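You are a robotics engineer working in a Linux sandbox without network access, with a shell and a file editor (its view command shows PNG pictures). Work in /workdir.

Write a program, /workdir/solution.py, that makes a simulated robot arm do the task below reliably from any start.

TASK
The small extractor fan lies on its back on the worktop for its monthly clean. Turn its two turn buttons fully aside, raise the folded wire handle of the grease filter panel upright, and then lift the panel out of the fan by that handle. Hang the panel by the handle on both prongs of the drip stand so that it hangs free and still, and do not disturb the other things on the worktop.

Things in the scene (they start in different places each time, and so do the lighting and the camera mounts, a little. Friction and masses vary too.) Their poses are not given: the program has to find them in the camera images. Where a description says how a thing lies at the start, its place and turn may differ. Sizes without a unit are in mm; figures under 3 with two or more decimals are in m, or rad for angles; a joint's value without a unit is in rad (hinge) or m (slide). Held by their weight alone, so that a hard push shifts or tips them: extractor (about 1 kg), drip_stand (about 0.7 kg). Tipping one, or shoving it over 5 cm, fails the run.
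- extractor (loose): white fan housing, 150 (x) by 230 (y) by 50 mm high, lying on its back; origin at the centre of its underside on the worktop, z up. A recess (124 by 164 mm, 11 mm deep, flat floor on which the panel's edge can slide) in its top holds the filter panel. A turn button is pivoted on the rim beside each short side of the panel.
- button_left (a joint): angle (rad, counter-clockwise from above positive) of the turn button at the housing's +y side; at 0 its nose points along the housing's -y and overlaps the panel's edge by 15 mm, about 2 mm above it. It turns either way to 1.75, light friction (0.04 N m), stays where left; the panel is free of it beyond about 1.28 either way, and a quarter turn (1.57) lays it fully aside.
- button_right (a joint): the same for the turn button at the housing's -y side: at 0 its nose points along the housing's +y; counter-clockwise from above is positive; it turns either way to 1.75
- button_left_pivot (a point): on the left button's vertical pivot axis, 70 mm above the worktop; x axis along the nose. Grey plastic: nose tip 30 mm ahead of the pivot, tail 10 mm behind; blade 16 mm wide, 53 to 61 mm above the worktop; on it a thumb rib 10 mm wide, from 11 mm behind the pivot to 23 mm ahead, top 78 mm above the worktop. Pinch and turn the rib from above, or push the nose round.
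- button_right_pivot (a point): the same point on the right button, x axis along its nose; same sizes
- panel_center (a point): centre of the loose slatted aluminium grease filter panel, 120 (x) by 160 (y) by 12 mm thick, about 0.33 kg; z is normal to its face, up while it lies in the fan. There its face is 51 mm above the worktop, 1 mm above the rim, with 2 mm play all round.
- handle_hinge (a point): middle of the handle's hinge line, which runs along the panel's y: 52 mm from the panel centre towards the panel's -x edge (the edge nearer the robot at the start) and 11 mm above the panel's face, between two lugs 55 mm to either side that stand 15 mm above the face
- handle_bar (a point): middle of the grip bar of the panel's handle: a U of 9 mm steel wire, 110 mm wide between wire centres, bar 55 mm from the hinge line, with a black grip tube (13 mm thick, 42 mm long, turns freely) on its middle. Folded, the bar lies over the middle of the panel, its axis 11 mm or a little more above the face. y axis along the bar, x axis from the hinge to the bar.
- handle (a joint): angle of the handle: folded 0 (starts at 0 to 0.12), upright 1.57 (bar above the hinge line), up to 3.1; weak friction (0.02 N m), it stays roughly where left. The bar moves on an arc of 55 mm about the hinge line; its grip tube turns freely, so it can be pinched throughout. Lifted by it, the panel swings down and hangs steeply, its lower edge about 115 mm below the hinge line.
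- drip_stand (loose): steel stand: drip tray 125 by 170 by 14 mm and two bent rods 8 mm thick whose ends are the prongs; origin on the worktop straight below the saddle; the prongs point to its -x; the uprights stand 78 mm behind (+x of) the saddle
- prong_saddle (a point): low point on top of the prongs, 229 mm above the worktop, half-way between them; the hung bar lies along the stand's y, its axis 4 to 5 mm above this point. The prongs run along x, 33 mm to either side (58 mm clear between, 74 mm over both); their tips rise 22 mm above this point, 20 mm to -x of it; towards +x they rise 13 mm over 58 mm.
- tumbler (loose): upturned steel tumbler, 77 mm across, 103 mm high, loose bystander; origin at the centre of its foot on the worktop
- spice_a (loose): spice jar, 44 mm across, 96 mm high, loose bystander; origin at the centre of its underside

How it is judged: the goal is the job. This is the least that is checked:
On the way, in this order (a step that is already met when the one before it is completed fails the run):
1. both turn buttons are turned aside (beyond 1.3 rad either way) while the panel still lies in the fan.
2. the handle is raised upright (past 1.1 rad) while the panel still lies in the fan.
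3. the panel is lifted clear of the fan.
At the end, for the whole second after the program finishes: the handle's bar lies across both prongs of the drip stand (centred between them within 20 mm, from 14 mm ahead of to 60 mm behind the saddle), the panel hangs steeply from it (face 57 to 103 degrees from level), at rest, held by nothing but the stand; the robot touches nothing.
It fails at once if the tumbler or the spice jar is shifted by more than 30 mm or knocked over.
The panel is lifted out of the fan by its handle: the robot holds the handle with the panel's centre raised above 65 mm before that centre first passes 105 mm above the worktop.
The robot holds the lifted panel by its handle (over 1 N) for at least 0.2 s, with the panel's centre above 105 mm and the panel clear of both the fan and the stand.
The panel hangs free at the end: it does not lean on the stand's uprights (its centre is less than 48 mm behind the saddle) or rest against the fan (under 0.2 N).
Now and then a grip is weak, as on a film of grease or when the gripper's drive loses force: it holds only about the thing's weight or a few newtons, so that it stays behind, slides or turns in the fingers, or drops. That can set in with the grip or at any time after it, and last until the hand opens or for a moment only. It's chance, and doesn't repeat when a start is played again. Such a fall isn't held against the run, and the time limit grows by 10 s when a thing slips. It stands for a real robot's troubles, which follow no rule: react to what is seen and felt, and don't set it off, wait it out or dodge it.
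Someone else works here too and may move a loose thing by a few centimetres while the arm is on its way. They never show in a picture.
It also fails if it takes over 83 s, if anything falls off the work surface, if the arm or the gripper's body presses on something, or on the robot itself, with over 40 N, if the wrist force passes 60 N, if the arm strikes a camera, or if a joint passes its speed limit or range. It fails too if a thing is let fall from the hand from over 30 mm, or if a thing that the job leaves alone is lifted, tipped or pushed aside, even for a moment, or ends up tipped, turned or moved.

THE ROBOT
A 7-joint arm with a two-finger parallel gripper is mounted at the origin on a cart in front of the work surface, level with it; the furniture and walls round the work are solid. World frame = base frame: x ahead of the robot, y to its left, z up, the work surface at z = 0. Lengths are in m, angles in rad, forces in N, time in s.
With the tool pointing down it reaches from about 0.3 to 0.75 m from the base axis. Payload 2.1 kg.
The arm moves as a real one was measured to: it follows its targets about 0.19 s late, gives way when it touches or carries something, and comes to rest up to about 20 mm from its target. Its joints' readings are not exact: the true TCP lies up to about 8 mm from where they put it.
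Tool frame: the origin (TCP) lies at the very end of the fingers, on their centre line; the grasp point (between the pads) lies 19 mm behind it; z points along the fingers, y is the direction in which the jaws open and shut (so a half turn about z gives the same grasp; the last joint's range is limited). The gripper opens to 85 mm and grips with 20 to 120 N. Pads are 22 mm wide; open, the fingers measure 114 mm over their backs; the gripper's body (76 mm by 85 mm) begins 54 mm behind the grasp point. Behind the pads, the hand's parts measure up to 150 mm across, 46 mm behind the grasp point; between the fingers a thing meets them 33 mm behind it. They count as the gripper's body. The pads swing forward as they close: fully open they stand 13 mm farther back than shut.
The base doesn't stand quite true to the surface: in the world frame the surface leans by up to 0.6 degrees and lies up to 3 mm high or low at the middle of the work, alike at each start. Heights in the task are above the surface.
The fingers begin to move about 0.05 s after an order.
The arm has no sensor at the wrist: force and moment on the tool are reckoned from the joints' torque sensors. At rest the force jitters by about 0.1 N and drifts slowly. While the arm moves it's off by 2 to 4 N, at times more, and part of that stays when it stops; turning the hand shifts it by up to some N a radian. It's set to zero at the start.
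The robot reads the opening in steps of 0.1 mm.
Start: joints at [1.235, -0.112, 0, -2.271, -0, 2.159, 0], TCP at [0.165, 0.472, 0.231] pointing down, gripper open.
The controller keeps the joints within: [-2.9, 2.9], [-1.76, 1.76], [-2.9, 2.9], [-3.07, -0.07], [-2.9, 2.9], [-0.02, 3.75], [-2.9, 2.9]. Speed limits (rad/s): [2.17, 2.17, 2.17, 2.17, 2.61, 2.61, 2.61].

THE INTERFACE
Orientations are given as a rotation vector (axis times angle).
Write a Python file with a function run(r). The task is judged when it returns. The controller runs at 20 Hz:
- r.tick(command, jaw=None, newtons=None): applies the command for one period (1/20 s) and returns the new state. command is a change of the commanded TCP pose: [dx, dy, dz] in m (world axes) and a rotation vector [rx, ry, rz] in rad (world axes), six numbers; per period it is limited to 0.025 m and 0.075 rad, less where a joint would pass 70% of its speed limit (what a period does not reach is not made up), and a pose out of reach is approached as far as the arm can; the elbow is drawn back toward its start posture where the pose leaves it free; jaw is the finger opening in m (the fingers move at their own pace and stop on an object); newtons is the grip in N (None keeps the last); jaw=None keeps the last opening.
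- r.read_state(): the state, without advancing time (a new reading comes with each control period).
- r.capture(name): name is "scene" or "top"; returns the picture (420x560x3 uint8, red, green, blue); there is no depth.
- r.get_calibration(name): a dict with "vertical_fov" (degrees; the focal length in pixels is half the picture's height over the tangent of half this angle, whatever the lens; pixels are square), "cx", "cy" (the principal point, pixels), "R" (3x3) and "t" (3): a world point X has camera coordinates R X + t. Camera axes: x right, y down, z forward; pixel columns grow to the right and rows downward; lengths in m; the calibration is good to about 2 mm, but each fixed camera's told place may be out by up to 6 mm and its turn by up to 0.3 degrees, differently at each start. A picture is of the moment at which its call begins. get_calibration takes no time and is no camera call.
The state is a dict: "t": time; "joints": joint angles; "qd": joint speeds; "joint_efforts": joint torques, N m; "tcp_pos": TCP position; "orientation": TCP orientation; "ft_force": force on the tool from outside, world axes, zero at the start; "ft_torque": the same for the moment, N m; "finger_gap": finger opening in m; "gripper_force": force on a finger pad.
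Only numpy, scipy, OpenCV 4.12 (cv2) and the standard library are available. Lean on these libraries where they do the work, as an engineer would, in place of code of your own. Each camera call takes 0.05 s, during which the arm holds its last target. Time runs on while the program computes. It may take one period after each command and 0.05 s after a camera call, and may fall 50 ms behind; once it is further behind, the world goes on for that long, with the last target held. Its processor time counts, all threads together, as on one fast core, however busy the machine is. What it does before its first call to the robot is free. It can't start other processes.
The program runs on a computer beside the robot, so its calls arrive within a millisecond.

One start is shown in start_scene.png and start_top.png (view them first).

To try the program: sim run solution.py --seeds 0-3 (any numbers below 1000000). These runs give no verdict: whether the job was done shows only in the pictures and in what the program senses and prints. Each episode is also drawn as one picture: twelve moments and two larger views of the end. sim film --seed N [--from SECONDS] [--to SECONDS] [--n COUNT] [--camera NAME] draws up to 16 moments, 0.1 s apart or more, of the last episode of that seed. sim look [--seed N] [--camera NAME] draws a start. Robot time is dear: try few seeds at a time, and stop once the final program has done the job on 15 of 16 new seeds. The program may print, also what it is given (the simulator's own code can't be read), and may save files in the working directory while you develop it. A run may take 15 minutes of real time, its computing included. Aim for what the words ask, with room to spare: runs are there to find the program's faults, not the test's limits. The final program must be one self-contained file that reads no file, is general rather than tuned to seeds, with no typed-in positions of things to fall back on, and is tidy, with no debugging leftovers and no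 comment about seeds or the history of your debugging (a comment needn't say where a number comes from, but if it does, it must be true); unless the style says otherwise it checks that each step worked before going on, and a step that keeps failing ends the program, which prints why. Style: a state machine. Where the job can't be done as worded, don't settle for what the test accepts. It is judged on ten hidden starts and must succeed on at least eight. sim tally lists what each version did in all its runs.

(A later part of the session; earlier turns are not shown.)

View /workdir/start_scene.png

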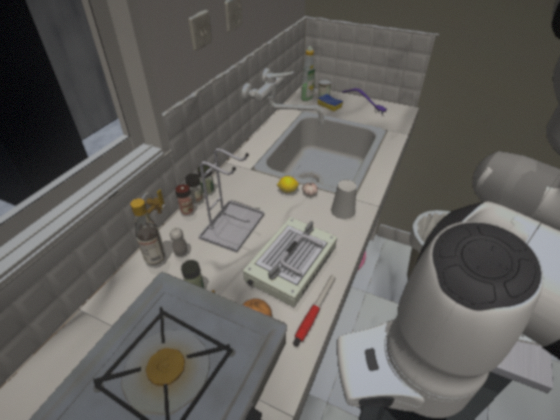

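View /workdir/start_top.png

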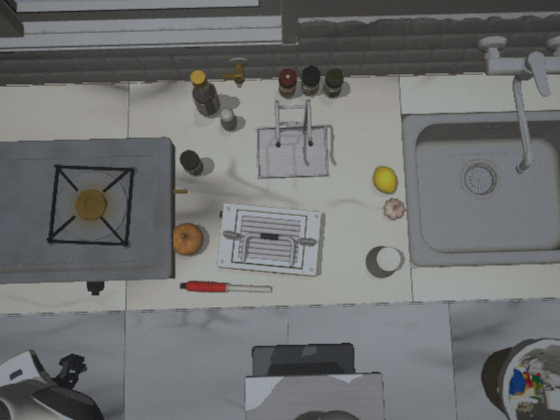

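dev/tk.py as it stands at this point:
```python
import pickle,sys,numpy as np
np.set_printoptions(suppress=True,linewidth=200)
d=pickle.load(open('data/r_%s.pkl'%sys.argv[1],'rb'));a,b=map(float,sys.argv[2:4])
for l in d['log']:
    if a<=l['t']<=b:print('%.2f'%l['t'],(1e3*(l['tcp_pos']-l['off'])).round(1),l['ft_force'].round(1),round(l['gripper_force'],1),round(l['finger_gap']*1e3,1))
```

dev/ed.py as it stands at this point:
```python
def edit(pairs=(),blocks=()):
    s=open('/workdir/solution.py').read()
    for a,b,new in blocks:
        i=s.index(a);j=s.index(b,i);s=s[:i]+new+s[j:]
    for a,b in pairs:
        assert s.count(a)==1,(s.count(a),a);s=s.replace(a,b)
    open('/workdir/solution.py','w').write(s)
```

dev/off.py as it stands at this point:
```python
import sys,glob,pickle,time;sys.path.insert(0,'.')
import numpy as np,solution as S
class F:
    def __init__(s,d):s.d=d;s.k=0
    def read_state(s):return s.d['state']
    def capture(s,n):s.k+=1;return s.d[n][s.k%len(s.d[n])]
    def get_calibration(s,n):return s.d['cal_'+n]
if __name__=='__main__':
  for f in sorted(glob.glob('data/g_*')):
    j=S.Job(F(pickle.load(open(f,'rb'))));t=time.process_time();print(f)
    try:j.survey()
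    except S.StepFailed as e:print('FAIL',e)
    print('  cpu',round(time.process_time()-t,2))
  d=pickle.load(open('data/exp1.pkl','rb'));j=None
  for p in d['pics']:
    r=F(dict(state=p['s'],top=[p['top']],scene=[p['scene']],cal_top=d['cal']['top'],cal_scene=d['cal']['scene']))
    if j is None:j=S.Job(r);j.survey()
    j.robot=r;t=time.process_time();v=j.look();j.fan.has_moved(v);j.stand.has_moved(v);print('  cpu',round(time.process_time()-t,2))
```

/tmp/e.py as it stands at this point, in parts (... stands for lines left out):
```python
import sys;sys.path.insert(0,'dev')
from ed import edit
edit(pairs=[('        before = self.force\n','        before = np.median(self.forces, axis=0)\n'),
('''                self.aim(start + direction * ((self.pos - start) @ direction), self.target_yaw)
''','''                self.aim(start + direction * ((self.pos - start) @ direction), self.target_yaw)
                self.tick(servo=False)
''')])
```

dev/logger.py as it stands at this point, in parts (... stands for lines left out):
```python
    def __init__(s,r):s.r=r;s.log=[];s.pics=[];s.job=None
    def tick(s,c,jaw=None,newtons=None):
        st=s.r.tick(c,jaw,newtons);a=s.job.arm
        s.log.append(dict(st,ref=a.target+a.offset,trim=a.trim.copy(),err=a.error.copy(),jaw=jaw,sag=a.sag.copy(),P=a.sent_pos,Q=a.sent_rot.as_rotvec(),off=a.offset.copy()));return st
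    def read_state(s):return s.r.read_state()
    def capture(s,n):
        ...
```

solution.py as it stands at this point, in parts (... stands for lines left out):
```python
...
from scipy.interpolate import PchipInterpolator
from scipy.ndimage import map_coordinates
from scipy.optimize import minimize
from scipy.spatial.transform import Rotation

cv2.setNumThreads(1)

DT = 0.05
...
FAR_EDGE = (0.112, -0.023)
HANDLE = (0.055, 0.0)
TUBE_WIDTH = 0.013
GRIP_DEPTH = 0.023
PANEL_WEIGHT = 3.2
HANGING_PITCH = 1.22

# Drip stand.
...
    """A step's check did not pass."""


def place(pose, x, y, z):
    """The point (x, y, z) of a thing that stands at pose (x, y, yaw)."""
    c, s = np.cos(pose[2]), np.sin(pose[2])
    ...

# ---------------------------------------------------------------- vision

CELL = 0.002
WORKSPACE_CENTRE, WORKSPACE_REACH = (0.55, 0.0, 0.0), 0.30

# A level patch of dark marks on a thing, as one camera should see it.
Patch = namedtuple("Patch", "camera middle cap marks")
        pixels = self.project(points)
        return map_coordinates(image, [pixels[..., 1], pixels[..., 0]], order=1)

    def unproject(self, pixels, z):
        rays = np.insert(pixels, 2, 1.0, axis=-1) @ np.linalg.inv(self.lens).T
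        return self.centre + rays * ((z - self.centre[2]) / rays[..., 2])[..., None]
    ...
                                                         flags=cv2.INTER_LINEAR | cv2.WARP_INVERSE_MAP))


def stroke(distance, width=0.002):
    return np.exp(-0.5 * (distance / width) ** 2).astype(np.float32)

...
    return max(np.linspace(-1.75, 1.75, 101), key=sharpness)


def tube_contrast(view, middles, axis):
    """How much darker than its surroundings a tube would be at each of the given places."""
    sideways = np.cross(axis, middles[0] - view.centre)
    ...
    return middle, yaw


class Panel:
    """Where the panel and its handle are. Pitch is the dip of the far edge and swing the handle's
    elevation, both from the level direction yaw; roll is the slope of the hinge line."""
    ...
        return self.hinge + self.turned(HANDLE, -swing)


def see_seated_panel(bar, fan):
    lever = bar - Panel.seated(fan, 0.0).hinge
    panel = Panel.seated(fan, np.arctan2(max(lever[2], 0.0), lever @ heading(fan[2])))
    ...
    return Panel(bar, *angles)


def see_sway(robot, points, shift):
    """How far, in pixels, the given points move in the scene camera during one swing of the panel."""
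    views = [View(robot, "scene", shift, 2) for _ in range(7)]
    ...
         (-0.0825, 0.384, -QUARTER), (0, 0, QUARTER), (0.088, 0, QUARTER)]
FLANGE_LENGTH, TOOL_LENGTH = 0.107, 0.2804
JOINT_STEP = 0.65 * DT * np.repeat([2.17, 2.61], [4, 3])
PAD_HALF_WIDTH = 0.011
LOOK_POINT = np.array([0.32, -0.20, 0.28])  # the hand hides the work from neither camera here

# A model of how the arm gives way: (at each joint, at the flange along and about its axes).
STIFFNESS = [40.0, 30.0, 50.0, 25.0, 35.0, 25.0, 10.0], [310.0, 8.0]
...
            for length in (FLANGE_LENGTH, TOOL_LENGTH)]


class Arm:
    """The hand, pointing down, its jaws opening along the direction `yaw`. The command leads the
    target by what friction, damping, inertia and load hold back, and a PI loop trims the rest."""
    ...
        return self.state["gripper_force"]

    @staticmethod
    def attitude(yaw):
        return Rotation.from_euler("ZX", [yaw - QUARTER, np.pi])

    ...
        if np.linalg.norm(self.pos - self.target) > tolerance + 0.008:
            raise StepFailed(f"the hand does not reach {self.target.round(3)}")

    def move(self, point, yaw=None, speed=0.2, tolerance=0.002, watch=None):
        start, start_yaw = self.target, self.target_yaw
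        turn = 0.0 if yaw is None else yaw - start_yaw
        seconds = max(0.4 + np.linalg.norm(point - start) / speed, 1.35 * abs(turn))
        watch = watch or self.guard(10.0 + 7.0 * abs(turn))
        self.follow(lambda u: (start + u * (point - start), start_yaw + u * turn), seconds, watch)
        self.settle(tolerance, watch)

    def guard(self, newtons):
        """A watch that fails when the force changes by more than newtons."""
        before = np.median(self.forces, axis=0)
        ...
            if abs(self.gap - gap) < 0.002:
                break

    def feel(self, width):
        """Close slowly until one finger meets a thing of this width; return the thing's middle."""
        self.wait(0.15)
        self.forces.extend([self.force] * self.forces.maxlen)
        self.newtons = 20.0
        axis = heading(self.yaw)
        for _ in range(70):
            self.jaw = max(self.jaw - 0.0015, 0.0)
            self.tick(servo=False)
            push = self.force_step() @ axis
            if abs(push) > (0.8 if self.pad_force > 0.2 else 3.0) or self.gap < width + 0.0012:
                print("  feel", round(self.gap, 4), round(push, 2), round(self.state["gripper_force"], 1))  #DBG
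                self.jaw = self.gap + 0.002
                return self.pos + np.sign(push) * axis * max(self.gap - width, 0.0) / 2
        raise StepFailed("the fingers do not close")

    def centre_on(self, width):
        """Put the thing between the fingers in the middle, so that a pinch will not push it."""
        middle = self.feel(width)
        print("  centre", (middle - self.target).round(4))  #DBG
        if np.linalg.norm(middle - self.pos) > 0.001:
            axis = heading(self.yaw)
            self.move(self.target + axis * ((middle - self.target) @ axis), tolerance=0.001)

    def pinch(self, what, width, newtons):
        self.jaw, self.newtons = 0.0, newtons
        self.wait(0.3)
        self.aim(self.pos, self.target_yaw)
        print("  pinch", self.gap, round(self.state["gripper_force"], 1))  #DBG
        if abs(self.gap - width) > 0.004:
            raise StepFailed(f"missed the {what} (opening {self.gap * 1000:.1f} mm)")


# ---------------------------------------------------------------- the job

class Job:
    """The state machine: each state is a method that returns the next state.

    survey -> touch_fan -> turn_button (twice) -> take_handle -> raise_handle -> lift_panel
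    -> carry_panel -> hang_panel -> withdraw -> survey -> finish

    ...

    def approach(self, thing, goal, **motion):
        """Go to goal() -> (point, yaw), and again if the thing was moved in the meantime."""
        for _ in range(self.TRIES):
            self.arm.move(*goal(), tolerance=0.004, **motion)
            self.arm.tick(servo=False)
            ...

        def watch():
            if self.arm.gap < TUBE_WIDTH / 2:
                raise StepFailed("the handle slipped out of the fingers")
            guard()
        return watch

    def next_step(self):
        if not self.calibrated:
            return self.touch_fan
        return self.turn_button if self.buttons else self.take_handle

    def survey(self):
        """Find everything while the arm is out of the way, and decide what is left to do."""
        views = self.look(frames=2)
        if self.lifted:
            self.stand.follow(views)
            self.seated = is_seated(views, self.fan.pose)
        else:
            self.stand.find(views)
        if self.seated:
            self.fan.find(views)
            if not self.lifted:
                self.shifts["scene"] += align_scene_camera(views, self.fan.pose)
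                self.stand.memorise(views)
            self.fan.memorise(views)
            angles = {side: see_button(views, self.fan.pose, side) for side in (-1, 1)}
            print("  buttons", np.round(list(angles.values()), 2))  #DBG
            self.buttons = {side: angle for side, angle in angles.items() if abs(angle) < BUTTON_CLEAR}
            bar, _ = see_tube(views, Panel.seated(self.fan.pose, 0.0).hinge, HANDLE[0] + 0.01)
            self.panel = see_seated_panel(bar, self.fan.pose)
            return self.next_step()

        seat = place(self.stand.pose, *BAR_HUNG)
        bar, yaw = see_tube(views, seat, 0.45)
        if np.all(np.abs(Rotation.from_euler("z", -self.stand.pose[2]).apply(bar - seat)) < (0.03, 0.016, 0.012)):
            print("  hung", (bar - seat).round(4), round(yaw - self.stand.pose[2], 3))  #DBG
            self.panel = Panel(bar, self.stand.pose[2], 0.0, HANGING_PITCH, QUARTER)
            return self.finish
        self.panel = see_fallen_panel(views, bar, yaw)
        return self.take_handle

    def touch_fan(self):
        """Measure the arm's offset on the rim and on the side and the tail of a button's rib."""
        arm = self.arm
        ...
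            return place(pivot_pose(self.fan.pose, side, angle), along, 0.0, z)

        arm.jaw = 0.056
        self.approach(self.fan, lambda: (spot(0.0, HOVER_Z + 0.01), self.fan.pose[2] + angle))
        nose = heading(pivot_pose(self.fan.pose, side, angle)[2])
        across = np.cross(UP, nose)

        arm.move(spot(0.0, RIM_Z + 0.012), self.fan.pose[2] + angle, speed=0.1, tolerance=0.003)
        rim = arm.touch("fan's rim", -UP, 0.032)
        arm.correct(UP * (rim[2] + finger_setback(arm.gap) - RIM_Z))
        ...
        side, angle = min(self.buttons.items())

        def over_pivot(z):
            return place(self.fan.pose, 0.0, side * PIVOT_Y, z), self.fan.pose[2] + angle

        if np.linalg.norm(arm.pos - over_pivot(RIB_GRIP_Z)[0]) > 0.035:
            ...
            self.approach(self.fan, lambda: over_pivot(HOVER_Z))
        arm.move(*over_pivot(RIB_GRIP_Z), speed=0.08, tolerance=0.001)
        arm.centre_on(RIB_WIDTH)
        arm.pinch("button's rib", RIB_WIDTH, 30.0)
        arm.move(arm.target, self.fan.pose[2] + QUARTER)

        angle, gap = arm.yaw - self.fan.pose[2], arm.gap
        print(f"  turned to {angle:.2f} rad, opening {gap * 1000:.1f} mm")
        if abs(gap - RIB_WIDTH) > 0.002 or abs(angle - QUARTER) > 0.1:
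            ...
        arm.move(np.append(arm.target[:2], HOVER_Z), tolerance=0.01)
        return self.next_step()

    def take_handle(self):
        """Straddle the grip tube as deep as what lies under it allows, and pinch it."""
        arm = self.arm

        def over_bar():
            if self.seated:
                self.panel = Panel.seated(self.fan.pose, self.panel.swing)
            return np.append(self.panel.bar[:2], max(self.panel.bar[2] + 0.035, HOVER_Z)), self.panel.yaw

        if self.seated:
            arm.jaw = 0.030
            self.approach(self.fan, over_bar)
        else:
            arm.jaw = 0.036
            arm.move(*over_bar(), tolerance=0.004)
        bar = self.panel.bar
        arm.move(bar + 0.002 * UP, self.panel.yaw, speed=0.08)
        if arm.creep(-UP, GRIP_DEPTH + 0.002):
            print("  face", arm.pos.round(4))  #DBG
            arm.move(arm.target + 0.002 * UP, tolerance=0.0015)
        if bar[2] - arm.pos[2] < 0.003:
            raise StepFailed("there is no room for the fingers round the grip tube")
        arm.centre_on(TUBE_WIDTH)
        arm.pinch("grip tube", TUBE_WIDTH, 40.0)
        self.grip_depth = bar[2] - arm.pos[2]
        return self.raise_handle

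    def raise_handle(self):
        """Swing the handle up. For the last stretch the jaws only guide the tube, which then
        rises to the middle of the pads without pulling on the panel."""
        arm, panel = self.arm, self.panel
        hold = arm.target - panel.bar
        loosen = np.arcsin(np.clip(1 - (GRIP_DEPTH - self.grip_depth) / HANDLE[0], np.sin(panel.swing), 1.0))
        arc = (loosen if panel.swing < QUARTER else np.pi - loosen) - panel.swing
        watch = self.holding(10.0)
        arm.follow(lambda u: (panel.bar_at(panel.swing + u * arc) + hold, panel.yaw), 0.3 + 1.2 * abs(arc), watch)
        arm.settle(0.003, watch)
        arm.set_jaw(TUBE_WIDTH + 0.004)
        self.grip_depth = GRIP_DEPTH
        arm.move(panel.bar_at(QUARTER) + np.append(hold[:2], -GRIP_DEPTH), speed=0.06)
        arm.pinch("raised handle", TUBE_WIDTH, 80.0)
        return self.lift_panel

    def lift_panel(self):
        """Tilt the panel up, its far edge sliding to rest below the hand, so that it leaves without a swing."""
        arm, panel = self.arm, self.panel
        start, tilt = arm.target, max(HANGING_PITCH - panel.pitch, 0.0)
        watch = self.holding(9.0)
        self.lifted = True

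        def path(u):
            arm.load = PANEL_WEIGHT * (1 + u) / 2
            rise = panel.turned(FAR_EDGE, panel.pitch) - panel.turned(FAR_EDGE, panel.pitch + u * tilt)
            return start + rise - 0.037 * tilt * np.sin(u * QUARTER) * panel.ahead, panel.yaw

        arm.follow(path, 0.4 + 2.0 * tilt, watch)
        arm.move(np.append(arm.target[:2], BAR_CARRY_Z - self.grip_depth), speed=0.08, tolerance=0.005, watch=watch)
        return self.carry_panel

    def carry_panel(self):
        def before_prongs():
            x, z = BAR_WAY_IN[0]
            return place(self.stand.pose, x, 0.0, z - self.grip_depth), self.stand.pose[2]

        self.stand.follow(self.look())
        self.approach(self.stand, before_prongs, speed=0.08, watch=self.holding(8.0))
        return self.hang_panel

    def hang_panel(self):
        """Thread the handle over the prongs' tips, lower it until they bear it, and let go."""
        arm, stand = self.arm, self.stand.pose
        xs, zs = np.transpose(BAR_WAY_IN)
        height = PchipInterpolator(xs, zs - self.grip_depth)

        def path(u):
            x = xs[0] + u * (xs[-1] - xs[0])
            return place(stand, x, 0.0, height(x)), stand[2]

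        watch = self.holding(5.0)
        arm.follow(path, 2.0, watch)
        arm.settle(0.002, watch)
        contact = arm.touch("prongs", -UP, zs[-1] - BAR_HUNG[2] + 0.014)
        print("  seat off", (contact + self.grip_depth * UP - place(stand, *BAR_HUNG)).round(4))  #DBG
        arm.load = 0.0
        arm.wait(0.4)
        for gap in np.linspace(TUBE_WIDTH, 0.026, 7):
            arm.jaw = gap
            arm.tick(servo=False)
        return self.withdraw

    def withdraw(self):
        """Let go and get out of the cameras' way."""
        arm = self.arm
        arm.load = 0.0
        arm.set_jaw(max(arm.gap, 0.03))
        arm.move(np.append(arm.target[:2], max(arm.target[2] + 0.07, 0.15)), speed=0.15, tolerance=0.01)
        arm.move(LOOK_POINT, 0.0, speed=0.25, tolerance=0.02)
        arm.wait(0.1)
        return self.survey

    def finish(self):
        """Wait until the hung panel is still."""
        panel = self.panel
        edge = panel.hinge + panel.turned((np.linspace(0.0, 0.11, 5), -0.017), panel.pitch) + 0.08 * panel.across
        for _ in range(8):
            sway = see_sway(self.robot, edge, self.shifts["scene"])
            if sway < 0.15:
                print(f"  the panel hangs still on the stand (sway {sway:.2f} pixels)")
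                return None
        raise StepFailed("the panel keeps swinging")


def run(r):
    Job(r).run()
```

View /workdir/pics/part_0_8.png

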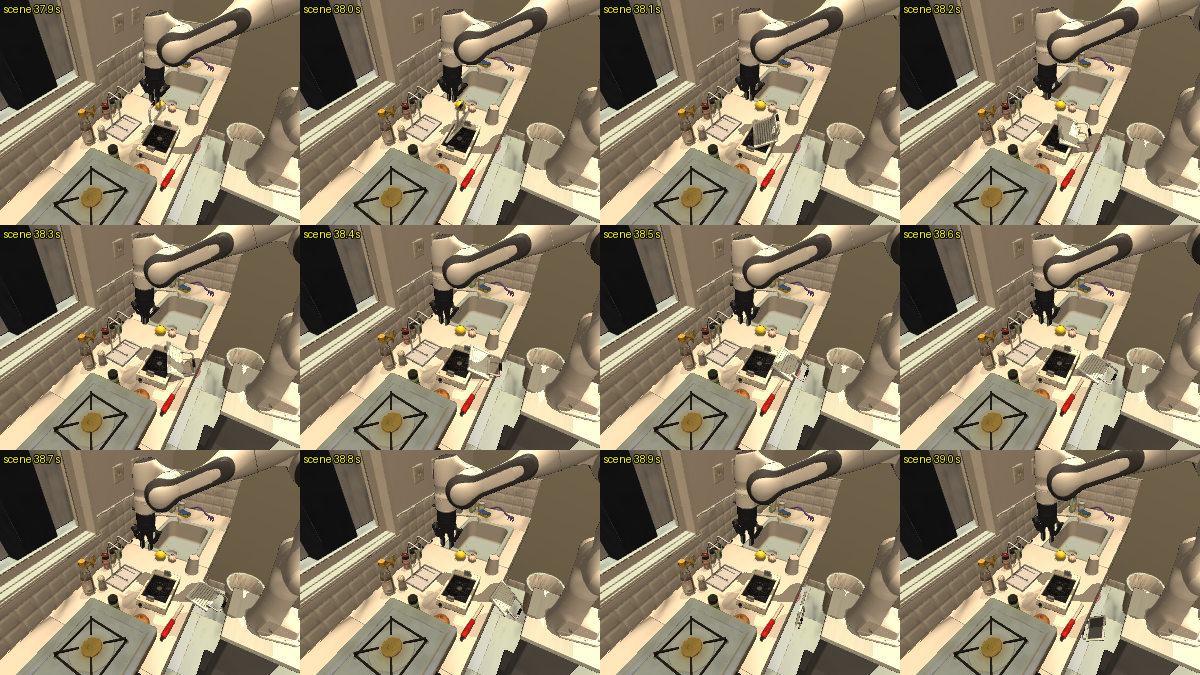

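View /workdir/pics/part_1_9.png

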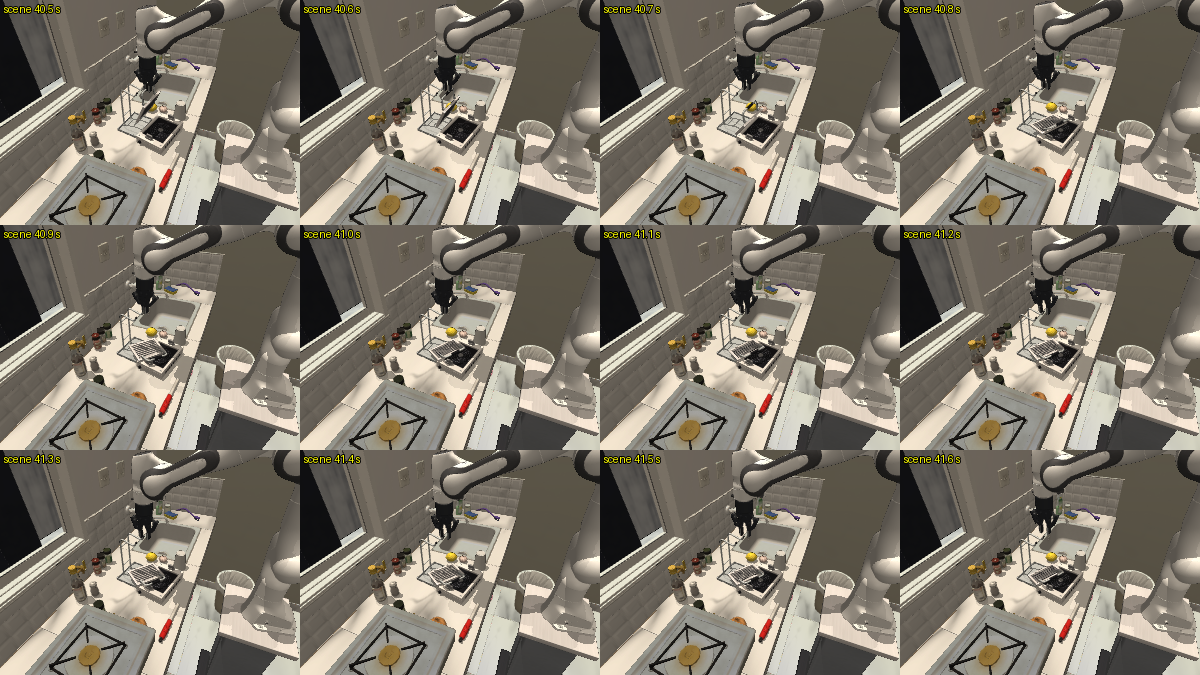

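```bash
cd /workdir; python3 dev/tk.py 0.03874 55.6 57.3 | awk 'NR%2'; cat > /tmp/e.py <<'E'
import sys;sys.path.insert(0,'dev')
from ed import edit
edit(blocks=[
('    def unproject','def stroke(','''    def along_ray(self, point, heights):
        """The points at the given heights that this camera cannot tell from point."""
        ray = point - self.centre
        return self.centre + np.outer((heights - self.centre[2]) / ray[2], ray)

    def plan(self, image, pose, middle, shape):
        """The image on a level grid round a point of a thing at pose; rows along its x, columns along its y."""
        (x, y, z), (rows, columns) = middle, shape
        corner = place(pose, x - rows // 2 * CELL, y - columns // 2 * CELL, z)
        plane = np.c_[heading(pose[2] + QUARTER) * CELL, heading(pose[2]) * CELL, corner - self.centre]
        return cv2.warpPerspective(image, self.lens @ plane, (columns, rows),
                                   flags=cv2.INTER_LINEAR | cv2.WARP_INVERSE_MAP)

    def rectify(self, patch, pose, margin=0):
        """The dark marks where patch would be on a thing at pose, with margin cells all round."""
        shape = np.add(patch.marks.shape, 2 * margin)
        return np.minimum(patch.cap, self.plan(self.dark, pose, patch.middle, shape))


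'''),
('def tube_contrast','class Panel',''),
('def see_seated_panel','def see_sway','''def tube_contrast(views, bars, axis):
    """For each place of the bar: how much darker the grip tube is than the wire at its ends
    and than the ground beside it, in both cameras."""
    tube = np.mgrid[-0.018:0.0181:0.004, -0.004:0.0041:0.004].reshape(2, -1).T
    wire = np.mgrid[0.025:0.0341:0.003, -0.001:0.0011:0.002].reshape(2, -1).T
    ground = np.mgrid[-0.016:0.0161:0.008, -0.011:0.0111:0.022].reshape(2, -1).T
    product = 1.0
    for view in views.values():
        sideways = np.cross(axis, bars[0] - view.centre)
        frame = np.array([axis, sideways / np.linalg.norm(sideways)])
        black, left, right, beside = (view.sample(view.log, bars[:, None] + part @ frame).mean(1)
                                      for part in (tube, wire, -wire, ground))
        product *= np.maximum((np.minimum(left, right) + left + right + 2 * beside) / 5 - black, 0.0)
    return np.sqrt(product)


def see_seated_panel(views, fan):
    swings = np.arange(0.0, 3.1, 0.02)
    folded = Panel.seated(fan, 0.0)
    contrast = tube_contrast(views, folded.bar_at(swings), folded.across)
    print("  tube", contrast.max().round(2), swings[contrast.argmax()].round(2))  #DBG
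    if contrast.max() < TUBE_CONTRAST:
        raise StepFailed("the handle's grip tube is not in sight")
    return Panel.seated(fan, swings[contrast.argmax()])


def see_hung_panel(views, stand):
    """The panel, if its bar lies across the prongs."""
    shifts = np.mgrid[-0.008:0.0301:0.002, -0.014:0.0141:0.002, -0.004:0.0101:0.002].reshape(3, -1).T
    bars = place(stand, *(shifts + BAR_HUNG).T)
    contrast = tube_contrast(views, bars, heading(stand[2] + QUARTER))
    print("  hung?", contrast.max().round(2))  #DBG
    if contrast.max() < TUBE_CONTRAST:
        return None
    x, y, _ = 1000 * (shifts[contrast.argmax()] + BAR_HUNG)
    print(f"  the bar lies on the prongs, {x:.0f} mm behind the saddle and {abs(y):.0f} mm off centre")
    return Panel(bars[contrast.argmax()], stand[2], 0.0, HANGING_PITCH, QUARTER)


def tube_candidates(views, near):
    """The places and yaws, not far from near, where the pictures look most like the handle's bar."""
    top, half, z = views["top"], 110, 0.08
    peaks = []
    for yaw in np.arange(-1.0, 1.01, 0.1):
        pose = (near[0], near[1], yaw)
        plan = top.plan(top.log, pose, (0.0, 0.0, z), (2 * half + 1,) * 2)
        wire, tube = cv2.blur(plan, (7, 3)), cv2.dilate(cv2.blur(plan, (3, 3)), np.ones((1, 15)))
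        score = np.minimum(np.roll(wire, 15, 1), np.roll(wire, -15, 1)) - tube
        for row, column in np.argwhere((score == cv2.dilate(score, np.ones((9, 9)))) & (score > 0.25)):
            peaks.append((score[row, column], yaw, place(pose, (row - half) * CELL, (column - half) * CELL, z)))
    peaks.sort(key=lambda peak: -peak[0])
    for _ in range(5):
        if peaks:
            _, yaw, point = peaks[0]
            peaks = [peak for peak in peaks if np.linalg.norm(peak[2] - point) > 0.02]
            bars = top.along_ray(point, np.arange(0.006, 0.26, 0.002))
            contrast = tube_contrast(views, bars, heading(yaw + QUARTER))
            if contrast.max() > TUBE_CONTRAST / 2:
                yield bars[contrast.argmax()], yaw


def see_fallen_panel(views, near):
    """The panel lying face up somewhere near: a grip tube with slats hinged to it."""
    x, y = np.mgrid[-0.057:0.0571:0.002, -0.06:0.0601:0.015].reshape(2, -1)
    marks = zscore(slat_marks(x, y))

    def slat_match(panel):
        face = (panel.hinge + panel.turned((x + FACE_CENTRE[0], FACE_CENTRE[1]), panel.pitch)
                + np.outer(y, panel.across))
        seen = [np.minimum(view.sample(view.dark, face), 0.4) for view in views.values()]
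        return np.mean([np.mean(marks * dark) / (dark.std() + 0.01) for dark in seen])

    def fit(values):
        panel = Panel(values[:3], *values[3:])
        return slat_match(panel) + tube_contrast(views, panel.bar[None], panel.across).item()

    best = 0.0
    for bar, yaw in tube_candidates(views, near):
        guesses = sorted((Panel(bar, yaw, 0.0, pitch, swing) for pitch in np.arange(-0.45, 1.3, 0.15)
                          for swing in np.arange(-pitch, 3.15 - pitch, 0.07)), key=slat_match)
        values, _ = max((climb(fit, (*bar, yaw, 0.0, guess.pitch, guess.swing),
                               (0.001, 0.001, 0.002, 0.05, 0.1, 0.1, 0.05), evaluations=200)
                         for guess in guesses[-5:]), key=lambda peak: peak[1])
        panel = Panel(values[:3], *values[3:])
        best = max(best, slat_match(panel))
        print("   cand", values.round(3), round(slat_match(panel), 2))  #DBG
        if best > 0.33:
            print(f"  the panel lies loose, its bar at {panel.bar.round(3)} (match {best:.2f})")
            return panel
    raise StepFailed(f"the panel is not to be seen lying face up (match {best:.2f})")


'''),
('class Arm:','    def guard(','''def attitude(angles):
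    """The hand's orientation for (yaw, roll, lean). At zero it points down with its jaws opening along x;
    a lean tips the wrist back towards the robot."""
    yaw, roll, lean = angles
    return Rotation.from_euler("ZXY", [yaw, roll, -lean]) * HAND_DOWN


def level(yaw):
    return np.array([yaw, 0.0, 0.0])


class Arm:
    """Steers the point `depth` behind the TCP. The command leads the target by what friction,
    damping, inertia and load hold back, and a PI loop trims the rest."""

    KP, KI = 0.4, 0.06

    def __init__(self, robot):
        self.robot = robot
        self.state = robot.read_state()
        self.offset, self.depth = np.zeros(3), 0.0
        self.sent = self.measured
        self.trail = deque(maxlen=3)
        self.aim(self.pos, self.angles)
        self.sag = np.zeros(6)
        self.forces = deque([self.force], maxlen=12)
        self.jaw, self.newtons, self.load = self.gap, 20.0, 0.0

    @property
    def measured(self):
        return np.array(self.state["tcp_pos"]), Rotation.from_rotvec(self.state["orientation"])

    @property
    def wanted(self):
        rotation = attitude(self.target_angles)
        return self.target + self.offset + rotation.apply(self.depth * UP), rotation

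    @property
    def pos(self):
        tcp, rotation = self.measured
        return tcp - self.offset - rotation.apply(self.depth * UP)

    @property
    def angles(self):
        return (self.measured[1] * HAND_DOWN.inv()).as_euler("ZXY") * [1, 1, -1]

    @property
    def jaw_axis(self):
        return self.measured[1].apply([0.0, 1.0, 0.0])

    @property
    def gap(self):
        return self.state["finger_gap"]

    @property
    def force(self):
        return np.array(self.state["ft_force"])

    @property
    def pad_force(self):
        return self.state["gripper_force"]

    @property
    def grip_is_weak(self):
        return self.pad_force < self.newtons / 3

    def aim(self, point, angles):
        """Set a target that is at rest."""
        self.target, self.target_angles = point, angles
        self.trail.extend([self.wanted] * self.trail.maxlen)

    def correct(self, error):
        """Take note that a thing was felt `error` away from where it was seen."""
        self.offset = self.offset + error
        self.target = self.target - error

    def steer_by(self, depth):
        """Change the steered point without moving."""
        self.target = self.target + attitude(self.target_angles).apply((self.depth - depth) * UP)
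        self.depth = depth

    def tick(self, servo=True):
        """Head for the target for one period; without servo the joints rest on their friction."""
        measured = self.measured
        lag = (twist(measured, self.trail[0]) + twist(measured, self.trail[1])) / 2
        self.error = lag  #DBG
        error = lag * np.repeat([1.0, 0.35], 3) * servo
        self.sag = np.clip(self.sag + self.KI * error, -0.05, 0.05)
        self.trail.append(self.wanted)

        flange, tcp = jacobians(self.state["joints"])
        to_joints = np.linalg.pinv(tcp)
        stiffness, damping, inertia = (np.diag(joints) + flange.T * np.repeat(hand, 3) @ flange
                                       for joints, hand in (STIFFNESS, DAMPING, INERTIA))
        last_rate, rate = (to_joints @ twist(self.trail[i], self.trail[i + 1]) / DT for i in (0, 1))
        torque = (FRICTION * np.tanh((rate + 2.0 * to_joints @ error) / 0.003) + damping @ rate
                  + inertia @ (rate - last_rate) / DT + tcp[2] * self.load)
        lead = tcp @ np.linalg.solve(stiffness, torque) + self.sag + self.KP * error
        self.trim = lead  #DBG

        step = twist(self.sent, displaced(self.trail[-1], lead))
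        step /= max(1.0, np.linalg.norm(step[:3]) / 0.025, np.linalg.norm(step[3:]) / 0.075,
                    np.max(np.abs(to_joints @ step) / JOINT_STEP))
        self.sent = displaced(self.sent, step)
        self.state = self.robot.tick(step, self.jaw, self.newtons)
        self.forces.append(self.force)

    def wait(self, seconds):
        for _ in range(round(seconds / DT)):
            self.tick(servo=False)

    def follow(self, path, seconds, watch):
        """Run along path(u) -> (point, angles), u from 0 to 1, calling watch every period."""
        count = int(np.ceil(seconds / DT))
        for i in range(1, count + 1):
            self.target, self.target_angles = path(ease(i / count))
            self.tick()
            watch()

    def settle(self, tolerance, watch):
        for _ in range(14):
            self.tick()
            watch()
            miss = np.linalg.norm(self.pos - self.target)
            if miss < tolerance and abs(self.angles[0] - self.target_angles[0]) < 0.03:
                return
        if miss > tolerance + 0.008:
            raise StepFailed(f"the hand does not reach {self.target.round(3)}")

    def move(self, point, angles=None, speed=0.2, tolerance=0.002, watch=None):
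        start, start_angles = self.target, self.target_angles
        turn = np.zeros(3) if angles is None else angles - start_angles
        seconds = max(0.4 + np.linalg.norm(point - start) / speed, 1.35 * np.linalg.norm(turn),
                      4.0 * np.linalg.norm(turn[1:]))
        watch = watch or self.guard(10.0 + 7.0 * np.linalg.norm(turn))
        self.follow(lambda u: (start + u * (point - start), start_angles + u * turn), seconds, watch)
        self.settle(tolerance, watch)

'''),
('    def feel(','# ---------------------------------------------------------------- the job','''    def feel(self, width):
        """Close slowly until one finger meets a thing of this width; return the thing's middle."""
        self.wait(0.15)
        self.forces.extend([self.force] * self.forces.maxlen)
        self.newtons = 20.0
        for _ in range(70):
            self.jaw = max(self.jaw - 0.0015, 0.0)
            self.tick(servo=False)
            push = self.force_step() @ self.jaw_axis
            if abs(push) > (0.8 if self.pad_force > 0.2 else 3.0) or self.gap < width + 0.0012:
                print("  feel", round(self.gap, 4), round(push, 2), round(self.state["gripper_force"], 1))  #DBG
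                self.jaw = self.gap + 0.002
                return self.pos + np.sign(push) * self.jaw_axis * max(self.gap - width, 0.0) / 2
        raise StepFailed("the fingers do not close")

    def centre_on(self, width):
        """Bring the thing between the fingers to the middle, so that a pinch will not push it."""
        middle = self.feel(width)
        print("  centre", (middle - self.target).round(4))  #DBG
        if np.linalg.norm(middle - self.pos) > 0.001:
            self.move(self.target + self.jaw_axis * ((middle - self.target) @ self.jaw_axis), tolerance=0.001)

    def pinch(self, what, width, newtons):
        """Grip a thing of this width; a grip that comes out weak is taken afresh."""
        for _ in range(TRIES):
            self.jaw, self.newtons = 0.0, newtons
            self.wait(0.3)
            print("  pinch", self.gap, round(self.state["gripper_force"], 1))  #DBG
            if abs(self.gap - width) > 0.004:
                raise StepFailed(f"missed the {what} (opening {self.gap * 1000:.1f} mm)")
            if not self.grip_is_weak:
                self.aim(self.pos, self.target_angles)
                return
            print(f"  the grip on the {what} is weak")
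            self.set_jaw(width + 0.012)
        raise StepFailed(f"the grip on the {what} stays weak")


'''),
('    def survey(','    def touch_fan','''    def survey(self):
        """Find everything while the arm is out of the way, and decide what is left to do."""
        views = self.look(frames=2)
        if self.last_held is None:
            self.stand.find(views)
            self.fan.find(views)
            self.shifts["scene"] += align_scene_camera(views, self.fan.pose)
            self.stand.memorise(views)
        else:
            self.stand.follow(views)
            hung = see_hung_panel(views, self.stand.pose)
            if hung:
                self.panel = hung
                return self.finish
            self.seated = is_seated(views, self.fan.pose)
            if not self.seated:
                self.panel = see_fallen_panel(views, self.last_held)
                return self.take_handle
            self.fan.find(views)
        self.fan.memorise(views)
        angles = {side: see_button(views, self.fan.pose, side) for side in (-1, 1)}
        print("  buttons", np.round(list(angles.values()), 2))  #DBG
        self.buttons = {side: angle for side, angle in angles.items() if abs(angle) < BUTTON_CLEAR}
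        self.panel = see_seated_panel(views, self.fan.pose)
        return self.next_step()

'''),
('    def take_handle','    def finish','''    def take_handle(self):
        """Straddle the grip tube as deep as what lies under it allows, and pinch it."""
        arm = self.arm

        def over_bar():
            if self.seated:
                self.panel = Panel.seated(self.fan.pose, self.panel.swing)
            bar = self.panel.bar
            angles = np.array([self.panel.yaw, self.panel.roll, self.lean_at(bar)])
            return bar - attitude(angles).apply(max(0.035, HOVER_Z - bar[2]) * UP), angles

        arm.jaw = 0.030
        if self.seated:
            self.approach(self.fan, over_bar)
        else:
            point, angles = over_bar()
            if angles[2] > 0.0:
                arm.move(point + 0.02 * UP - 0.05 * heading(self.stand.pose[2]), angles, tolerance=0.01)
            arm.move(point, angles, tolerance=0.004)
        bar, angles = self.panel.bar, over_bar()[1]
        inwards = attitude(angles).apply(UP)
        arm.move(bar - 0.002 * inwards, angles, speed=0.08)
        if arm.creep(inwards, GRIP_DEPTH + 0.002):
            print("  face", arm.pos.round(4))  #DBG
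            arm.move(arm.target - 0.0025 * inwards, tolerance=0.0015)
        depth = (arm.pos - bar) @ inwards
        if depth < 0.002:
            raise StepFailed("there is no room for the fingers round the grip tube")
        arm.centre_on(TUBE_WIDTH)
        folded = self.panel.swing < QUARTER - 0.2
        arm.pinch("grip tube", TUBE_WIDTH, LIGHT_GRIP if folded else FIRM_GRIP)
        arm.steer_by(depth)
        return self.raise_handle if folded else self.tilt_panel

    def raise_handle(self):
        """Swing the handle up. For the last stretch the jaws only guide the tube, which then
        rises to the middle of the pads without pulling on the panel."""
        arm, panel = self.arm, self.panel
        miss, angles = arm.target - panel.bar, arm.target_angles
        arc = max(np.arcsin(min(1 - (GRIP_DEPTH - arm.depth) / HANDLE[0], 1.0)) - panel.swing, 0.0)
        watch = self.holding(10.0)
        arm.follow(lambda u: (panel.bar_at(panel.swing + u * arc) + miss, angles), 0.3 + 1.2 * arc, watch)
        arm.settle(0.003, watch)
        arm.set_jaw(TUBE_WIDTH + 0.004)
        arm.steer_by(GRIP_DEPTH)
        self.panel = Panel(panel.bar_at(QUARTER), panel.yaw, panel.roll, panel.pitch, QUARTER)
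        arm.move(self.panel.bar + miss, speed=0.06)
        arm.pinch("raised handle", TUBE_WIDTH, FIRM_GRIP)
        return self.tilt_panel

    def tilt_panel(self):
        """Draw the panel up about its far edge to the slope at which it will hang. It then leaves
        without a swing, and if it slips meanwhile it falls back to where it lay."""
        arm, panel = self.arm, self.panel
        self.stand.follow(self.look())
        start, start_angles = arm.target, arm.target_angles
        tilt = max(HANGING_PITCH - panel.pitch, 0.0)

        def travel(u):
            return (panel.bar_at(panel.swing + u * (QUARTER - panel.swing)) - panel.bar
                    + panel.turned(FAR_EDGE, panel.pitch) - panel.turned(FAR_EDGE, panel.pitch + u * tilt))

        # The edge slides back a little, and as much more as keeps the bar ahead of the prongs.
        slide = max(0.005, self.behind_saddle(start + travel(1.0)) - BAR_WAY_IN[0][0]) * heading(self.stand.pose[2])
        turn = np.array([panel.yaw, 0.0, self.lean_at(start + travel(1.0) - slide)]) - start_angles
        self.tilt_path = lambda u: (start + travel(u) - u ** 1.5 * slide, start_angles + u * turn)
        holding = self.holding(9.0 + 7.0 * np.linalg.norm(turn))

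        def watch():
            holding()
            if arm.grip_is_weak:
                raise WeakGrip("the grip on the handle has gone weak")

        arm.follow(self.tilted, 0.8 + 13.0 * np.linalg.norm(travel(1.0)), watch)
        return self.lift_panel

    def tilted(self, u):
        """The hand's pose at share u of the tilt; the hand bears more of the panel as it goes."""
        self.tilt_share, self.last_held = u, self.arm.pos
        self.arm.load = PANEL_WEIGHT * (1 + u) / 2
        return self.tilt_path(u)

    def regrip(self):
        """Lay the panel back down before a weak grip has to bear all of it, and grip afresh."""
        arm, share = self.arm, self.tilt_share
        arm.aim(*self.tilt_path(share))
        arm.follow(lambda u: self.tilted(share * (1 - u)), 0.4 + 1.4 * share, self.holding(12.0))
        arm.load = 0.0
        arm.settle(0.002, self.holding(12.0))
        arm.set_jaw(TUBE_WIDTH + 0.012)
        arm.pinch("raised handle", TUBE_WIDTH, FIRM_GRIP)
        return self.tilt_panel

    def lift_panel(self):
        arm = self.arm
        arm.move(np.append(arm.target[:2], BAR_CARRY_Z), speed=0.09, tolerance=0.005, watch=self.holding(8.0))
        return self.carry_panel

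    def carry_panel(self):
        def before_prongs():
            x, z = BAR_WAY_IN[0]
            return place(self.stand.pose, x, 0.0, z), level(self.stand.pose[2])

        self.approach(self.stand, before_prongs, speed=0.08, least=1.6, watch=self.holding(10.0))
        return self.hang_panel

    def hang_panel(self):
        """Thread the handle over the prongs' tips, lower it until they bear it, and let go."""
        arm, stand = self.arm, self.stand.pose
        xs, zs = np.transpose(BAR_WAY_IN)
        height = PchipInterpolator(xs, zs)
        miss, askew = arm.target - place(stand, xs[0], 0.0, zs[0]), arm.target_angles - level(stand[2])

        def path(u):
            x = xs[0] + u * (xs[-1] - xs[0])
            return place(stand, x, 0.0, height(x)) + (1 - u) * miss, level(stand[2]) + (1 - u) * askew

        watch = self.holding(5.0)
        arm.follow(path, 2.0, watch)
        arm.settle(0.002, watch)
        contact = arm.touch("prongs", -UP, zs[-1] - BAR_HUNG[2] + 0.016)
        print("  seat off", (contact - place(stand, *BAR_HUNG)).round(4))  #DBG
        arm.load = 0.0
        arm.wait(0.4)
        for gap in np.linspace(TUBE_WIDTH, 0.026, 7):
            arm.jaw = gap
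            arm.tick(servo=False)
        return self.withdraw

    def back_off(self):
        """Having met something with the hanging panel, keep hold of it and draw back for another try."""
        arm = self.arm
        back = max(0.01, self.behind_saddle(arm.target) - BAR_WAY_IN[0][0]) * heading(self.stand.pose[2])
        arm.move(np.append(arm.target[:2], BAR_CARRY_Z), speed=0.06, tolerance=0.005, watch=self.holding(12.0))
        arm.move(arm.target - back, least=1.6, tolerance=0.005, watch=self.holding(12.0))
        return self.carry_panel

    def withdraw(self):
        """Let go and get out of the cameras' way."""
        arm = self.arm
        arm.load = 0.0
        arm.steer_by(0.0)
        arm.set_jaw(max(arm.gap, 0.03))
        outwards = attitude(arm.target_angles).apply(-UP)
        arm.move(arm.target + np.clip(LOOK_POINT[2] - arm.target[2], 0.0, 0.08) * outwards, speed=0.15, tolerance=0.01)
        arm.move(LOOK_POINT, level(0.0), speed=0.25, tolerance=0.02)
        arm.wait(0.1)
        return self.survey

'''),
('    survey -> touch_fan','    def look(','''    survey -> touch_fan -> turn_button (twice) -> take_handle -> raise_handle -> tilt_panel
    -> lift_panel -> carry_panel -> hang_panel -> withdraw -> survey -> finish

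    A state that fails its check leads to regrip or back_off while the panel is in the hand,
    and otherwise to withdraw and survey, which picks up from what it sees."""

    def __init__(self, robot):
        self.robot = robot
        self.arm = Arm(robot)
        self.fan = Thing("fan", FAN_MODEL, FAN_PARTS)
        self.stand = Thing("stand", STAND_MODEL, STAND_PARTS)
        self.shifts = {"top": np.zeros(3), "scene": np.zeros(3)}
        self.buttons = {}  # the angles of those still to be turned
        self.calibrated = False
        self.panel, self.seated = None, True
        self.tilt_path, self.tilt_share = None, 0.0
        self.last_held = None  # where the hand last bore the panel

    def run(self):
        failures = Counter()
        state = self.survey
        while state:
            print(f"{self.robot.read_state()['t']:5.1f} s {state.__name__}")
            try:
                state = state()
            except StepFailed as why:
                failures[state] += 1
                if failures[state] == TRIES:
                    print(f"giving up, {state.__name__} keeps failing: {why}")
                    return
                print(f"  failed: {why}")
                self.arm.aim(self.arm.pos, self.arm.angles)
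                state = self.remedy(state, why)

    def remedy(self, state, why):
        if state in (self.survey, self.finish):
            return self.survey
        if isinstance(why, WeakGrip):
            return self.regrip
        aloft = state in (self.lift_panel, self.carry_panel, self.hang_panel, self.back_off)
        return self.back_off if aloft and self.arm.gap > TUBE_WIDTH / 2 else self.withdraw

'''),
],pairs=[
('def place(','class WeakGrip(StepFailed):\n    """The fingers still hold the handle, but with little force."""\n\n\ndef place('),
('DT = 0.05\n','DT = 0.05\nTRIES = 3\n'),('range(self.TRIES)','range(TRIES)'),
('GRIP_DEPTH = 0.023\n','GRIP_DEPTH = 0.023\nLIGHT_GRIP, FIRM_GRIP = 30.0, 80.0\n'),
('CELL = 0.002\n','CELL = 0.002\nTUBE_CONTRAST = 0.45\n'),
('import Rotation\n','import Rotation\nfrom scipy.stats import zscore\n'),
('PAD_HALF_WIDTH = 0.011\n','PAD_HALF_WIDTH = 0.011\nHAND_DOWN = Rotation.from_euler("ZX", [-QUARTER, np.pi])\n'),
('def attitude(','''def twist(start, end):
    """The shift and the rotation vector from one pose (point, rotation) to another."""
    return np.append(end[0] - start[0], (end[1] * start[1].inv()).as_rotvec())


def displaced(pose, step):
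    return pose[0] + step[:3], Rotation.from_rotvec(step[3:]) * pose[1]


def attitude('''),
('speed=0.2, tolerance=0.002, watch=None):\n','speed=0.2, least=0.0, tolerance=0.002, watch=None):\n        """Go straight to point, taking no less than `least` seconds."""\n'),
('seconds = max(0.4 +','seconds = max(least, 0.4 +'),
('@ direction), self.target_yaw)','@ direction), self.target_angles)'),
('HOVER_Z + 0.01), self.fan.pose[2] + angle))','HOVER_Z + 0.01), level(self.fan.pose[2] + angle)))'),
('RIM_Z + 0.012), self.fan.pose[2] + angle,','RIM_Z + 0.012), level(self.fan.pose[2] + angle),'),
('PIVOT_Y, z), self.fan.pose[2] + angle','PIVOT_Y, z), level(self.fan.pose[2] + angle)'),
('RIB_WIDTH, 30.0)','RIB_WIDTH, LIGHT_GRIP)'),
('arm.move(arm.target, self.fan.pose[2] + QUARTER)','arm.move(arm.target, level(self.fan.pose[2] + QUARTER))'),
('arm.yaw - self.fan','arm.angles[0] - self.fan'),
('''of the fingers")
            guard()''','''of the fingers")
            if self.arm.load:
                self.last_held = self.arm.pos
            guard()'''),
('self.tilt_share, self.last_held = u, self.arm.pos','self.tilt_share = u'),
])
E
python3 /tmp/e.py; sed -i 's/P=a.sent_pos,Q=a.sent_rot.as_rotvec(),//' dev/logger.py
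cat > dev/off2.py <<'E'
from off import *
np.set_printoptions(suppress=True)
def at(d,t):
    P={n:[p[2] for p in d['pics'] if p[1]==n and p[0]>=t][:2] for n in('top','scene')}
    return F(dict(state=d['pics'][0][3],**P,cal_top=d['cal']['top'],cal_scene=d['cal']['scene']))
if __name__=='__main__':
  for f in sorted(glob.glob('data/r_*')) if len(sys.argv)<2 else sys.argv[1:]:
    d=pickle.load(open(f,'rb'));j=S.Job(at(d,0));print(f);j.survey()
    for t in [t for t,m in d['marks'] if m.endswith('s survey')][:2]:
        j.robot=at(d,t);v=j.look(2);j.stand.follow(v);t0=time.process_time()
        if not S.see_hung_panel(v,j.stand.pose):
            try:S.see_fallen_panel(v,j.fan.pose+[.05,0,0])
            except S.StepFailed as e:print(e)
        print('  t',t,'cpu',round(time.process_time()-t0,2))
E
mkdir -p data/keep; cp data/r_0.03874.pkl data/r_0.06002.pkl data/r_0.06840.pkl data/keep; OMP_NUM_THREADS=1 python3 dev/off2.py | grep -vE "track|stand at|buttons|lies loose"
```

```text
55.62 [666.4  -0.9 241.5] [-4.1 -2.9 -3.1] 78.0 10.1
55.72 [666.3  -0.8 241.4] [-4.4 -2.8 -3. ] 78.0 10.1
55.82 [666.1  -0.7 240.6] [-4.7 -2.9 -2.9] 78.0 10.1
55.92 [666.6  -0.7 238.3] [-4.5 -3.6 -3.4] 78.0 10.1
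56.02 [667.3  -0.7 235.7] [-4.4 -3.4 -3.9] 78.0 10.1
56.12 [667.7  -0.8 233.3] [-4.6 -3.  -3.7] 78.0 10.1
56.22 [667.6  -0.8 231.2] [-5.  -3.6 -3.6] 78.0 10.1
56.32 [667.3  -0.8 229.6] [-4.9 -3.6 -3.4] 78.0 10.1
56.42 [667.1  -0.6 228.1] [-4.5 -3.6 -3. ] 78.0 10.1
56.52 [666.9  -0.6 226.2] [-5.  -3.7 -3.4] 78.0 10.1
56.62 [666.9  -0.5 224.2] [-6.5 -3.3  1.3] 78.7 10.1
56.72 [667.2  -0.5 224.3] [-6. -3. -0.] 78.3 10.1
56.82 [667.2  -0.6 224.4] [-5.8 -3.1 -0.4] 78.3 10.1
56.92 [667.2  -0.5 224.3] [-5.9 -3.  -0.3] 78.3 10.1
57.02 [667.2  -0.5 224.3] [-5.9 -3.1 -0.3] 78.3 10.1
57.12 [667.2  -0.5 224.3] [-5.8 -3.1 -0.3] 78.3 10.1
57.22 [667.1  -0.5 224. ] [-5.3 -3.2 -0.3] 0.0 15.1
data/r_0.03468.pkl
  fan at [ 0.537 -0.014  0.04 ] (match 0.77)
  tube 0.72 0.1
  hung? 0.24
   cand [ 0.89  -0.026  0.006 -0.845 -0.053 -0.518  1.342] 0.09
   cand [ 0.849 -0.007  0.085  0.986 -0.178  0.156  0.457] 0.1
   cand [ 0.827  0.042  0.08  -0.32   0.032 -0.165  1.06 ] 0.14
   cand [ 0.869  0.165  0.004 -0.112 -0.102  0.155  1.317] 0.09
   cand [ 0.827 -0.065  0.084  0.668 -0.029  0.235  1.678] 0.14
the panel is not to be seen lying face up (match 0.14)
  t 0.0 cpu 2.96
  hung? 0.84
  the bar lies on the prongs, 4 mm behind the saddle and 0 mm off centre
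  t 47.2333 cpu 0.02
data/r_0.03874.pkl
  fan at [ 0.521  0.082 -0.312] (match 0.75)
  tube 1.04 0.02
  hung? 0.33
   cand [ 0.652  0.281  0.081  0.767 -0.304  0.52   1.324] 0.11
   cand [ 0.67   0.291  0.092  0.126  0.068 -0.424  2.702] 0.1
   cand [ 0.523  0.081  0.067 -0.32  -0.028 -0.068  0.806] 0.47
  t 0.0 cpu 1.6
  hung? 0.33
   cand [ 0.652  0.281  0.08   0.746 -0.317  0.609  1.379] 0.1
   cand [ 0.669  0.289  0.093 -0.034  0.092  0.204  0.385] 0.1
   cand [ 0.447  0.105  0.122 -0.301 -0.027  0.132  1.913] 0.55
  t 38.95 cpu 1.72
data/r_0.06002.pkl
  fan at [0.48  0.073 0.078] (match 0.78)
  tube 0.98 0.04
  hung? 0.29
   cand [ 0.626  0.267  0.09  -0.051  0.025  0.803  0.113] 0.08
   cand [ 0.483  0.072  0.063  0.073 -0.053  0.012  0.073] 0.53
  t 0.0 cpu 0.98
  the stand has moved by [0.009 0.013 0.006]
  hung? 0.3
   cand [ 0.625  0.267  0.091 -0.087  0.042  0.562  0.135] 0.09
   cand [ 0.605  0.264  0.078  0.416  0.002 -0.304  1.011] 0.1
   cand [ 0.536  0.013  0.04  -0.573 -0.145 -0.04   2.896] 0.06
   cand [ 0.43   0.137  0.047 -0.736  0.052 -0.11   2.234] 0.1
   cand [ 0.436  0.007  0.043  0.619 -0.073  0.584 -0.543] 0.13
the panel is not to be seen lying face up (match 0.13)
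  t 41.4167 cpu 2.27
data/r_0.06124.pkl
  fan at [ 0.468  0.083 -0.052] (match 0.72)
  tube 1.06 0.1
  hung? 0.16
   cand [ 0.648  0.291  0.09   0.126  0.014 -0.156  0.555] 0.1
   cand [ 0.47   0.082  0.067 -0.049 -0.015  0.01   0.213] 0.48
  t 0.0 cpu 1.02
data/r_0.06353.pkl
  fan at [0.532 0.1   0.115] (match 0.76)
  tube 1.08 0.1
  hung? 0.22
   cand [ 0.83  -0.019  0.077  0.138  0.22  -0.218  0.464] 0.17
   cand [ 0.633  0.264  0.087 -0.289  0.006 -0.113  3.033] 0.11
   cand [ 0.821 -0.071  0.082  0.009  0.108  0.005  1.202] 0.14
   cand [ 0.612  0.261  0.079  0.626 -0.121  0.309  1.198] 0.1
   cand [ 0.821 -0.08   0.012  0.008 -0.852 -0.677  1.584] 0.09
the panel is not to be seen lying face up (match 0.17)
  t 0.0 cpu 2.37
  the stand has moved by [-0.013  0.021 -0.002]
  hung? 1.0
  the bar lies on the prongs, 6 mm behind the saddle and 4 mm off centre
  t 47.825 cpu 0.02
data/r_0.06381.pkl
  fan at [ 0.535  0.014 -0.098] (match 0.75)
  tube 1.14 0.06
  hung? 0.27
   cand [ 0.648  0.279  0.075  0.697 -0.197  0.155  1.114] 0.08
   cand [ 0.814 -0.025  0.119  0.848 -0.327  0.944  0.308] 0.09
   cand [ 0.538  0.012  0.064 -0.099 -0.017  0.001  0.155] 0.49
  t 0.0 cpu 1.52
  hung? 0.28
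   cand [ 0.648  0.279  0.074  0.663 -0.119  0.744  1.413] 0.1
   cand [ 0.815 -0.024  0.113  0.913 -0.092  0.685  0.427] 0.1
   cand [ 0.788 -0.069  0.117  0.717 -0.182  0.863  1.631] 0.12
   cand [ 0.538  0.012  0.064 -0.102 -0.028  0.004  0.153] 0.49
  t 32.45 cpu 1.99
data/r_0.06434.pkl
  fan at [0.477 0.006 0.092] (match 0.76)
  tube 0.95 0.08
  hung? 0.23
   cand [ 0.618  0.28   0.074  0.538 -0.399  0.554 -0.457] 0.09
   cand [ 0.845 -0.019  0.065 -0.775 -0.145  0.534  0.862] 0.08
   cand [0.479 0.005 0.066 0.104 0.078 0.007 0.196] 0.51
  t 0.0 cpu 1.38
  hung? 0.23
   cand [ 0.619  0.279  0.072  0.599 -0.345  0.581  0.773] 0.08
   cand [0.637 0.292 0.09  0.248 0.021 0.785 0.849] 0.08
   cand [0.479 0.006 0.067 0.1   0.061 0.011 0.232] 0.51
  t 9.1917 cpu 1.44
data/r_0.06840.pkl
  fan at [ 0.482 -0.003 -0.216] (match 0.76)
  tube 1.22 0.14
  hung? 0.12
   cand [ 0.648  0.282  0.082  0.741 -0.248 -0.259  1.177] 0.1
   cand [ 0.485 -0.003  0.07  -0.216 -0.001  0.038  0.191] 0.51
  t 0.0 cpu 0.92
  the stand has moved by [-0.013 -0.013 -0.028]
  hung? 0.13
   cand [ 0.648  0.283  0.077  0.697 -0.296 -1.175  1.026] 0.11
   cand [ 0.538  0.01   0.067 -0.329  0.026  0.149  2.634] 0.41
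  t 43.9583 cpu 0.94
data/r_0.07334.pkl
  fan at [ 0.48   0.04  -0.077] (match 0.68)
  tube 1.23 0.04
  hung? 0.31
   cand [0.63  0.287 0.09  0.118 0.019 0.555 0.311] 0.1
   cand [ 0.483  0.039  0.064 -0.061  0.06  -0.008  0.159] 0.43
  t 0.0 cpu 0.93
  hung? 1.13
  the bar lies on the prongs, 4 mm behind the saddle and 0 mm off centre
  t 47.6667 cpu 0.02
```

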